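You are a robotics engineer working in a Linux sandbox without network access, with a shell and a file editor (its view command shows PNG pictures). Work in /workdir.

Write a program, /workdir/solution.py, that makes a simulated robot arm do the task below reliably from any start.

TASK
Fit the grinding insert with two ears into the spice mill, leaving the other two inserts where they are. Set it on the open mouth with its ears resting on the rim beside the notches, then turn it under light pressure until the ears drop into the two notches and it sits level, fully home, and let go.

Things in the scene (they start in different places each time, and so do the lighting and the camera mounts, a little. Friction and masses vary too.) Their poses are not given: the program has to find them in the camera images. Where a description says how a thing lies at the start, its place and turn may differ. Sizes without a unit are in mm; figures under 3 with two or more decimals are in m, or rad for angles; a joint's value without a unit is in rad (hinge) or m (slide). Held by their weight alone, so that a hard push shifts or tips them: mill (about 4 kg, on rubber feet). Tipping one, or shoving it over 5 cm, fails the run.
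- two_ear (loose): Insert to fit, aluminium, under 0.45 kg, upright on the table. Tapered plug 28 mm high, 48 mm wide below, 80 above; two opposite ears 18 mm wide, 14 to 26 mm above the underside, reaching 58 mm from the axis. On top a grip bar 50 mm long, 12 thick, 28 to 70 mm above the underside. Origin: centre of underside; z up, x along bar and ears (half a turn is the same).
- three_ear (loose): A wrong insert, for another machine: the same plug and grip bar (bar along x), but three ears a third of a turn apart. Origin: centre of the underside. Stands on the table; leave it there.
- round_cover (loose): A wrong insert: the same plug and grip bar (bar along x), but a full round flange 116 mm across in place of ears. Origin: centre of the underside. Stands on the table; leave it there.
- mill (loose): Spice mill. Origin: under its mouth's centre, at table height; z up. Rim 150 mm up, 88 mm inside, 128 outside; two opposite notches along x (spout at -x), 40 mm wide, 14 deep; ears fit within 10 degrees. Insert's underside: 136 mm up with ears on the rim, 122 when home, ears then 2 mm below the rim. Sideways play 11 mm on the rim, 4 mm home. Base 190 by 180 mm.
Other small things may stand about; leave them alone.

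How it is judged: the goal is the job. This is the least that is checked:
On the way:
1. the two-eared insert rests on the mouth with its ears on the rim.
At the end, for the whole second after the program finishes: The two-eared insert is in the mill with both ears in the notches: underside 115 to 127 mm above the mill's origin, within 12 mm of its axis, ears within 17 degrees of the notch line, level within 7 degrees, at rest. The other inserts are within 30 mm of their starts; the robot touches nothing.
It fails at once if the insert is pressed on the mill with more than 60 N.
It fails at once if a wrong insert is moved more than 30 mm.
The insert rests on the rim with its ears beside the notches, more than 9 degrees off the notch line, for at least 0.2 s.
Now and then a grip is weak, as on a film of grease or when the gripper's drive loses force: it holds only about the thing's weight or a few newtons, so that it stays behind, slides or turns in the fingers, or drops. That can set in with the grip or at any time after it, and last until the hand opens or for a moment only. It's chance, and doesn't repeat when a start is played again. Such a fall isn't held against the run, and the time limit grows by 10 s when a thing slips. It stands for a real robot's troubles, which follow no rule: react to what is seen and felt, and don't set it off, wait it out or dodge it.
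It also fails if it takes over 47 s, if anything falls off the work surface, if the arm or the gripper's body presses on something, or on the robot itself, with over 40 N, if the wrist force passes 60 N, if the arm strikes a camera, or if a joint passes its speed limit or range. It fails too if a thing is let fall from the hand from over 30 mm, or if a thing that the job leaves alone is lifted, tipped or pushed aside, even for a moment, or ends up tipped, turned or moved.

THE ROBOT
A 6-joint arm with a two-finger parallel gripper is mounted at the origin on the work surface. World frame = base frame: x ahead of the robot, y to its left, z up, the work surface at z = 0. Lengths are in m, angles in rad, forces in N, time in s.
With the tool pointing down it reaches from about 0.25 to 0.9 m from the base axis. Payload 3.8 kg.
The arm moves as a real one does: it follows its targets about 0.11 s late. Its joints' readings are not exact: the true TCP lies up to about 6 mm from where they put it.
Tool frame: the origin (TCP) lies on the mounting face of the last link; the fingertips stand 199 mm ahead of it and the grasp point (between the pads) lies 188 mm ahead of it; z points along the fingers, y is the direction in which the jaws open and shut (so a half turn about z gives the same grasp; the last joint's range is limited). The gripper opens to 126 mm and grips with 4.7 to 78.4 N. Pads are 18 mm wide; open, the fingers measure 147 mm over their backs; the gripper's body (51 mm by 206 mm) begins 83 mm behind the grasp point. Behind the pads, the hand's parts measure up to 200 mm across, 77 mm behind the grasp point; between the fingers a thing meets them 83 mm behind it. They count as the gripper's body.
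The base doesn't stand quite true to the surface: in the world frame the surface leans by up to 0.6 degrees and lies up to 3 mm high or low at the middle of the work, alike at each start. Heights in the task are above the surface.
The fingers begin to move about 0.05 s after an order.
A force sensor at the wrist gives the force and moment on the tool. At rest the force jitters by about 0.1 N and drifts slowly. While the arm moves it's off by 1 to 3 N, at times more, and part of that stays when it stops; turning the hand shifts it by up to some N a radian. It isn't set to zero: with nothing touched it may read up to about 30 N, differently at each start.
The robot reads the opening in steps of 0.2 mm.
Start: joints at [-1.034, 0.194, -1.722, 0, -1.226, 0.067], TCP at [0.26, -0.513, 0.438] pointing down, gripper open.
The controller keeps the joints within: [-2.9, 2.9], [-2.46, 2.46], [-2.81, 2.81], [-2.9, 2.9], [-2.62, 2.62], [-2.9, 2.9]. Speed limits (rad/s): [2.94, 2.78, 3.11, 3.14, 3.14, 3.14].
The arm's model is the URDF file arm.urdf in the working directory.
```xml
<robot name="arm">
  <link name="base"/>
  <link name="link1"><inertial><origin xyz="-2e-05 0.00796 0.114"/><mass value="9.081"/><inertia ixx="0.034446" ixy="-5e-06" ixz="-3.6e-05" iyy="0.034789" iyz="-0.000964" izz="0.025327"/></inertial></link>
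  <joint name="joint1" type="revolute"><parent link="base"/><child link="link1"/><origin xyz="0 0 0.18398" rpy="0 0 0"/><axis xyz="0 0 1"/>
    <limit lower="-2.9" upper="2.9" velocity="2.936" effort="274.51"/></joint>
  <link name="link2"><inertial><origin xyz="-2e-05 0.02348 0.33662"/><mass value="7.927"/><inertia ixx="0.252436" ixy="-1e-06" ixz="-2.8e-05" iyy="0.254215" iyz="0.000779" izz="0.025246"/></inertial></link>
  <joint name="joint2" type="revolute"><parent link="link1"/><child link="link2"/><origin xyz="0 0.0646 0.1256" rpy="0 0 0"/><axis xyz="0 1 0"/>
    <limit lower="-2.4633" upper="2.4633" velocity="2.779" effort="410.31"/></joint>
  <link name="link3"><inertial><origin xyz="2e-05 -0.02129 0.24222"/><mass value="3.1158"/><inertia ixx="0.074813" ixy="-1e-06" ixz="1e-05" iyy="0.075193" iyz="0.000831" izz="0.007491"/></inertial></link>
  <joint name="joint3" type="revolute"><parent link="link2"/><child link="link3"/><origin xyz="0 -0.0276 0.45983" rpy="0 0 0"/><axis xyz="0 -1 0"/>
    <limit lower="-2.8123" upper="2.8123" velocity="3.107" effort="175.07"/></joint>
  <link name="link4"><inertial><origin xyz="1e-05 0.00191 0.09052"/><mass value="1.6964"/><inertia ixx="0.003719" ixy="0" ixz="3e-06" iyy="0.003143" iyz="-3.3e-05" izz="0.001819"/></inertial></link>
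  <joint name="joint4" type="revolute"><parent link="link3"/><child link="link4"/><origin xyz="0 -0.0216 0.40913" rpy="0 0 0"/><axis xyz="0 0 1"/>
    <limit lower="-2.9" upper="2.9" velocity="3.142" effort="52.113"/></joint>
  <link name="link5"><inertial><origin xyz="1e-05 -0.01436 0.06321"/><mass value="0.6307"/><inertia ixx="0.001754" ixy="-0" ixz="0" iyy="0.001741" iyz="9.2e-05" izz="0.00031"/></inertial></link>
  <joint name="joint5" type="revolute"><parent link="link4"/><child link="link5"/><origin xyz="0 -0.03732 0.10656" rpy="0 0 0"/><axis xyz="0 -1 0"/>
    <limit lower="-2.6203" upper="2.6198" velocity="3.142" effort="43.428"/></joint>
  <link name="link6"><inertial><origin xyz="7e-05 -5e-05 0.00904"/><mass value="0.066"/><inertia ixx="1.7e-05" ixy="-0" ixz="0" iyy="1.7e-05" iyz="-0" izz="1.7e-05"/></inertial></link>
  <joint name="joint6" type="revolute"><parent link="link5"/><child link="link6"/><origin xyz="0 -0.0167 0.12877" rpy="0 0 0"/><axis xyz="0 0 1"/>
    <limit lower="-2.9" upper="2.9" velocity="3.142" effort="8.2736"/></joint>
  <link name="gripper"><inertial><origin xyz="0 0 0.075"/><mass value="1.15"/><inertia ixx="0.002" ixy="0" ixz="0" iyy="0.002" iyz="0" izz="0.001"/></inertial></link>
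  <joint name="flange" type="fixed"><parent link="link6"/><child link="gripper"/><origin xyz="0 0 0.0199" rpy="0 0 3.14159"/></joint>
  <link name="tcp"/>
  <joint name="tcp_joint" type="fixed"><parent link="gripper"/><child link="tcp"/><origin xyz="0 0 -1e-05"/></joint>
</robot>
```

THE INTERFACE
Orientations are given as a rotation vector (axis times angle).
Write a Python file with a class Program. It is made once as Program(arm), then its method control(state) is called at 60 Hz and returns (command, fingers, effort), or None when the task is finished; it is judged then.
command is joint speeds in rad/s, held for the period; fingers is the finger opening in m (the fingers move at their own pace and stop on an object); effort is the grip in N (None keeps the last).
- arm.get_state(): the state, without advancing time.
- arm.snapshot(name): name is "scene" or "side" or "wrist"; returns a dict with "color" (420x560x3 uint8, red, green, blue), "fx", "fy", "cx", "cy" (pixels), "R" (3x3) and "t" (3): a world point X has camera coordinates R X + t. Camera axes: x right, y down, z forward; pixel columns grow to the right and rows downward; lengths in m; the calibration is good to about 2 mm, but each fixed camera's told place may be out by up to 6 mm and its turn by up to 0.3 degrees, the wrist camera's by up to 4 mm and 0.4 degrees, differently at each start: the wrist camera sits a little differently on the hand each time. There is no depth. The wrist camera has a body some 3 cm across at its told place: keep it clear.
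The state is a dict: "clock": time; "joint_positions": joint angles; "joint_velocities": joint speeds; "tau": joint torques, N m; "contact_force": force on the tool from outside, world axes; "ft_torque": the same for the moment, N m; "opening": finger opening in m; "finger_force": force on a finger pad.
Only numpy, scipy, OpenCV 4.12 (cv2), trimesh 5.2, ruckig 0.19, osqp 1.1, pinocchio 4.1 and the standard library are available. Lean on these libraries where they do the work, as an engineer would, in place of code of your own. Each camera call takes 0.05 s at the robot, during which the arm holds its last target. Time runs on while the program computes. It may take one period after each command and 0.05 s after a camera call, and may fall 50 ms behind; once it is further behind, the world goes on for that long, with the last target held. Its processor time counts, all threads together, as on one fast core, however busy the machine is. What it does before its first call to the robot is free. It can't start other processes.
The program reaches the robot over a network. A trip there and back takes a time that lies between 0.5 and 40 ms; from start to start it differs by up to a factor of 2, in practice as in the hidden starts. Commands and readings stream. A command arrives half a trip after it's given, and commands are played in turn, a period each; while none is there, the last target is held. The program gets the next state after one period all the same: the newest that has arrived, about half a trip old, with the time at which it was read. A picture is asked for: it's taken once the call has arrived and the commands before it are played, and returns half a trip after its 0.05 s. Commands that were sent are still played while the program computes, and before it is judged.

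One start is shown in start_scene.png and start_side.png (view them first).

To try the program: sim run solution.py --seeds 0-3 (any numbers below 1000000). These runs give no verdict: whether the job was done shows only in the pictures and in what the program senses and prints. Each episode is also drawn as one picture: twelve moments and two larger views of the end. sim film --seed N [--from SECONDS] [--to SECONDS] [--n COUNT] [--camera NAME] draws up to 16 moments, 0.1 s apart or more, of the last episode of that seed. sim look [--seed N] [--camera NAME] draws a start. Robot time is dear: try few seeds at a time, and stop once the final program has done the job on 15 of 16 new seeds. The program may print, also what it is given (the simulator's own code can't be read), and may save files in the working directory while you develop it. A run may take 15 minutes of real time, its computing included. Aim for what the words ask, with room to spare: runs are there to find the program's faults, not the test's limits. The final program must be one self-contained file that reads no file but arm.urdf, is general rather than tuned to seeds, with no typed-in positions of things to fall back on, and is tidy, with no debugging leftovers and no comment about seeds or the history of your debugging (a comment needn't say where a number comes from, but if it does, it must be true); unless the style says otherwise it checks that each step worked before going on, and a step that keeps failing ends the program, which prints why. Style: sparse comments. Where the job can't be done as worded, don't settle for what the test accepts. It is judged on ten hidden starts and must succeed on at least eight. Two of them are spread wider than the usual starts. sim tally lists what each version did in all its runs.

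View /workdir/start_scene.png

View /workdir/start_side.png

```bash
cd /workdir; ls -la; sim --help; sim run --help; sim look --help; sim film --help; nproc; python3 -V; pip list 2>/dev/null
```

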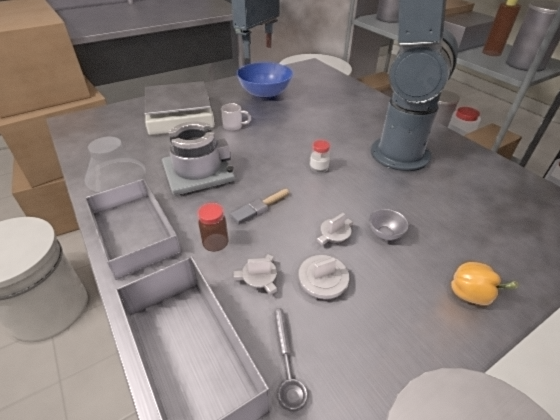

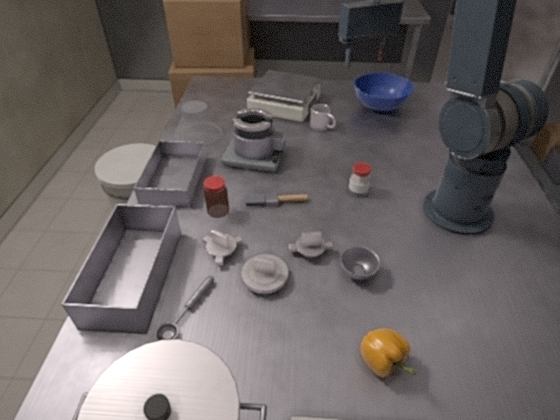

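```text
total 648
drwxr-xr-x  3 agent agent   4096 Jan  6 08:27 .
drwxr-xr-x 23 root  root    4096 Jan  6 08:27 ..
-rw-r--r--  1 agent agent   3053 Jan  1  1970 arm.urdf
drwxr-xr-x  2 agent agent   4096 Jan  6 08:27 pics
-rw-r--r--  1 agent agent 301165 Jan  1  1970 start_scene.png
-rw-r--r--  1 agent agent 344014 Jan  1  1970 start_side.png
usage: sim [-h] {run,look,film,tally} ...

positional arguments:
  {run,look,film,tally}

options:
  -h, --help            show this help message and exit
usage: sim run [-h] [--seeds SEEDS] [--film] program

positional arguments:
  program

options:
  -h, --help     show this help message and exit
  --seeds SEEDS
  --film
usage: sim look [-h] [--seed SEED] [--camera CAMERA]

options:
  -h, --help       show this help message and exit
  --seed SEED
  --camera CAMERA
usage: sim film [-h] [--seed SEED] [--from START] [--to STOP] [--n N]
                [--camera CAMERA]

options:
  -h, --help       show this help message and exit
  --seed SEED
  --from START
  --to STOP
  --n N
  --camera CAMERA
4
Python 3.13.15
```

```bash
cd /workdir; for s in 0 1 2 3 4 5; do sim look --seed $s; done; sim look --seed 0 --camera wrist; ls -la pics; sim tally
```

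```text
picture: /workdir/pics/look_1.png
picture: /workdir/pics/look_2.png
picture: /workdir/pics/look_3.png
picture: /workdir/pics/look_4.png
picture: /workdir/pics/look_5.png
picture: /workdir/pics/look_6.png
picture: /workdir/pics/look_7.png
total 2096
drwxr-xr-x 2 agent agent   4096 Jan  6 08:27 .
drwxr-xr-x 3 agent agent   4096 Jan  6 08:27 ..
-rw-r--r-- 1 agent agent 297847 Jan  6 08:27 look_1.png
-rw-r--r-- 1 agent agent 300314 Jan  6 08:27 look_2.png
-rw-r--r-- 1 agent agent 302967 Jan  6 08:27 look_3.png
-rw-r--r-- 1 agent agent 299393 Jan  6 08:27 look_4.png
-rw-r--r-- 1 agent agent 310097 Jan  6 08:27 look_5.png
-rw-r--r-- 1 agent agent 306419 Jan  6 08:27 look_6.png
-rw-r--r-- 1 agent agent 308499 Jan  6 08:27 look_7.png
no runs yet
```

```bash
cd /workdir; python3 -c "
import cv2,numpy as np
I=[cv2.imread(f'pics/look_{i}.png') for i in range(1,8)]
print([i.shape for i in I])
cv2.imwrite('/tmp/m.png',np.vstack([np.hstack(I[:3]),np.hstack(I[3:6])]))"
```

View /tmp/m.png

View /workdir/pics/look_7.png

```text
[(420, 560, 3), (420, 560, 3), (420, 560, 3), (420, 560, 3), (420, 560, 3), (420, 560, 3), (420, 560, 3)]
```

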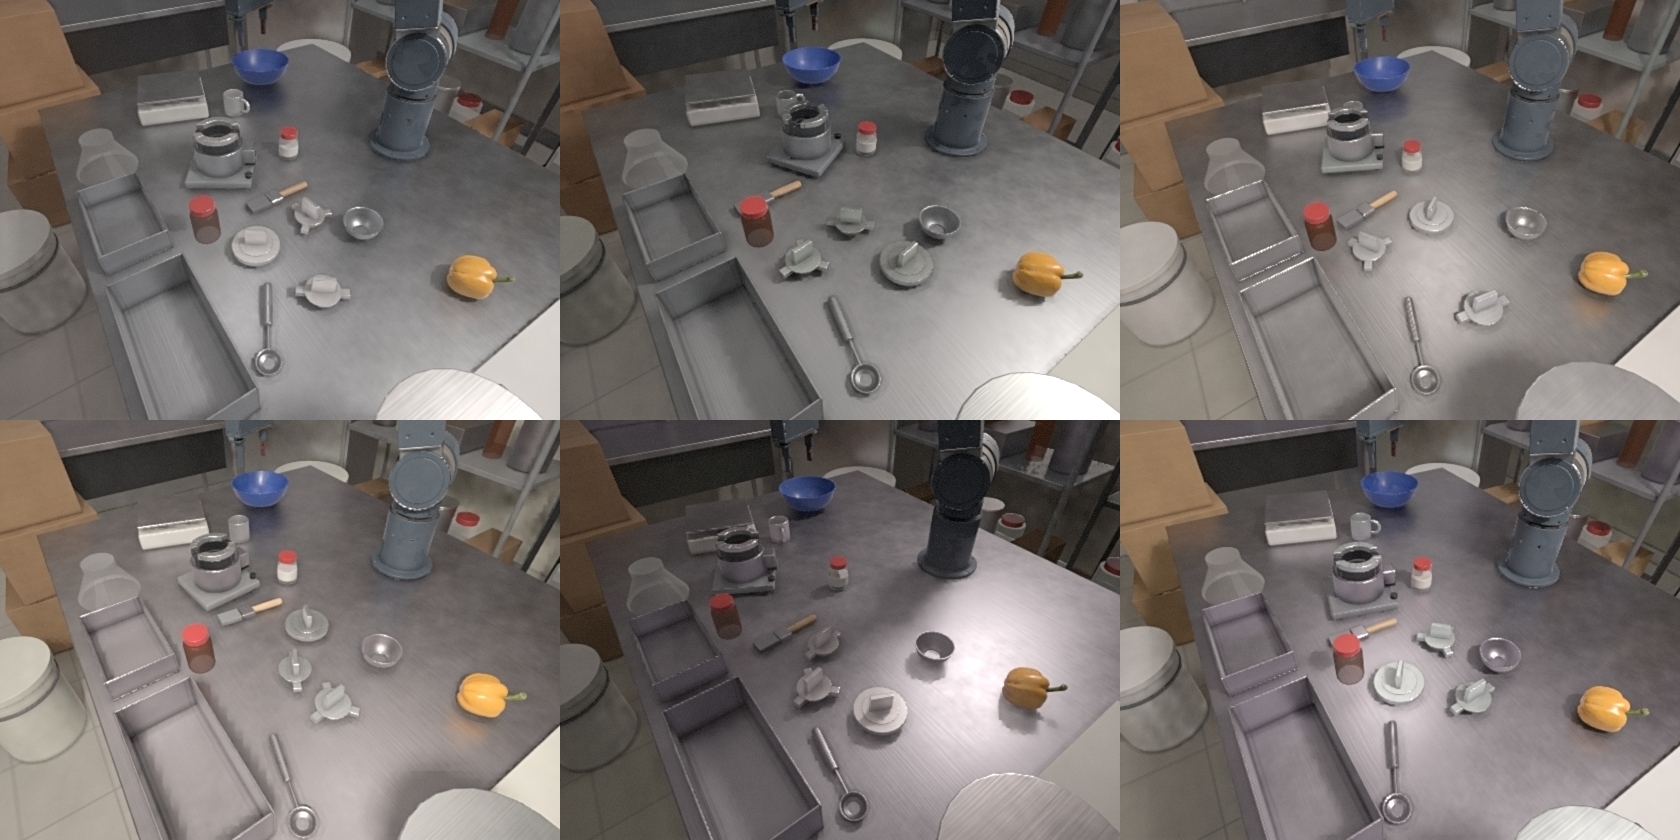

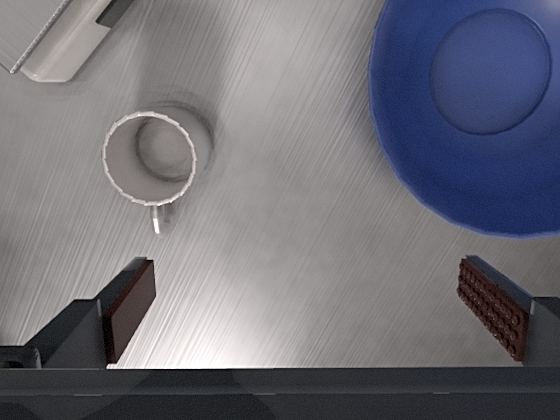

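```bash
cd /workdir; mkdir -p dev data; cat > dev/probe.py <<'E'
import numpy as np, pickle, time
import pinocchio as pin
class Program:
    def __init__(s,arm):
        s.arm=arm
        m=pin.buildModelFromUrdf('arm.urdf');d=m.createData()
        st=arm.get_state();print(st)
        pin.framesForwardKinematics(m,d,np.array(st['joint_positions']))
        T=d.oMf[m.getFrameId('tcp')];print(T)
        out={}
        for n in ['scene','side','wrist']:
            c=arm.snapshot(n);out[n]=c
            print(n,{k:v for k,v in c.items() if k!='color'},-c['R'].T@c['t'])
        c=out['wrist'];print(T.rotation.T@c['R'].T,T.rotation.T@(-c['R'].T@c['t']-T.translation))
        pickle.dump(out,open('data/probe.pkl','wb'))
    def control(s,st): return None
E
sim run dev/probe.py --seeds 0; ls data pics
```

```text
seed 0: ran (1.46 s)
  peaks (forces smoothed over 0.04 s; joint_speed as a share of its limit): {'wrist_N': 0.07, 'joint_speed': 0.0}
  printed:
    {'clock': 0.0, 'joint_positions': array([-1.03380624e+00,  1.94212640e-01, -1.72331553e+00,  7.58837859e-05,
           -1.22569540e+00,  6.71824205e-02]), 'joint_velocities': array([ 1.58529990e-04, -3.51201875e-06,  1.06798380e-02, -8.68942164e-05,
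            2.88374270e-04,  1.21419273e-04]), 'tau': array([ 2.05638928e-02, -5.13382758e+01,  3.42122952e+01, -8.63667657e-01,
           -3.71668858e-02,  4.18518773e-03]), 'contact_force': array([  8.48056193,  16.62434809, -27.8664955 ]), 'ft_torque': array([ 0.50787268, -0.02253355,  0.14193689]), 'finger_force': 0.0, 'opening': 0.12612600000000002}
      R =
        0.452694    -0.891666 -0.000772943
       -0.891665    -0.452694    0.0014379
     -0.00163204  3.82759e-05    -0.999999
      p =    0.2602 -0.512533  0.436857
    
    scene {'fx': 360.1893541790855, 'fy': 360.1893541790855, 'cx': 279.2628907542657, 'cy': 206.67556216523752, 'R': array([[-0.84394175,  0.53642168,  0.0037565 ],
           [ 0.37091294,  0.58858045, -0.71832907],
           [-0.38753828, -0.60483455, -0.69569335]]), 't': array([ 0.39348847, -0.21183087,  1.21649571])} [0.88209082 0.6493824  0.69266556]
    side {'fx': 402.12944404399497, 'fy': 402.12944404399497, 'cx': 279.5702633379218, 'cy': 211.5542271659451, 'R': array([[-0.99683251, -0.07842475,  0.01321017],
           [-0.06217598,  0.66492342, -0.74431915],
           [ 0.04958929, -0.74278288, -0.66769342]]), 't': array([0.52785927, 0.0195307 , 1.17776311])} [0.46899718 0.90323308 0.79394864]
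    wrist {'fx': 457.00174100002073, 'fy': 457.00174100002073, 'cx': 279.84483076775626, 'cy': 205.07792916795785, 'R': array([[-8.91440338e-01, -4.53137830e-01, -4.79821370e-04],
           [-4.38799541e-01,  8.62967951e-01,  2.50482092e-01],
           [-1.13088841e-01,  2.23500386e-01, -9.68121114e-01]]), 't': array([0.00951175, 0.52370933, 0.56713472])} [ 0.30241918 -0.57438906  0.41787985]
    [[ 4.98443882e-04 -9.68528552e-01 -2.48901979e-01]
     [ 9.99999742e-01  6.11510288e-04 -3.76941238e-04]
     [ 5.17284472e-04 -2.48901726e-01  9.68528607e-01]] [ 0.07429819 -0.00964378  0.0188552 ]
1 run
data:
probe.pkl

pics:
look_1.png
look_2.png
look_3.png
look_4.png
look_5.png
look_6.png
look_7.png
```

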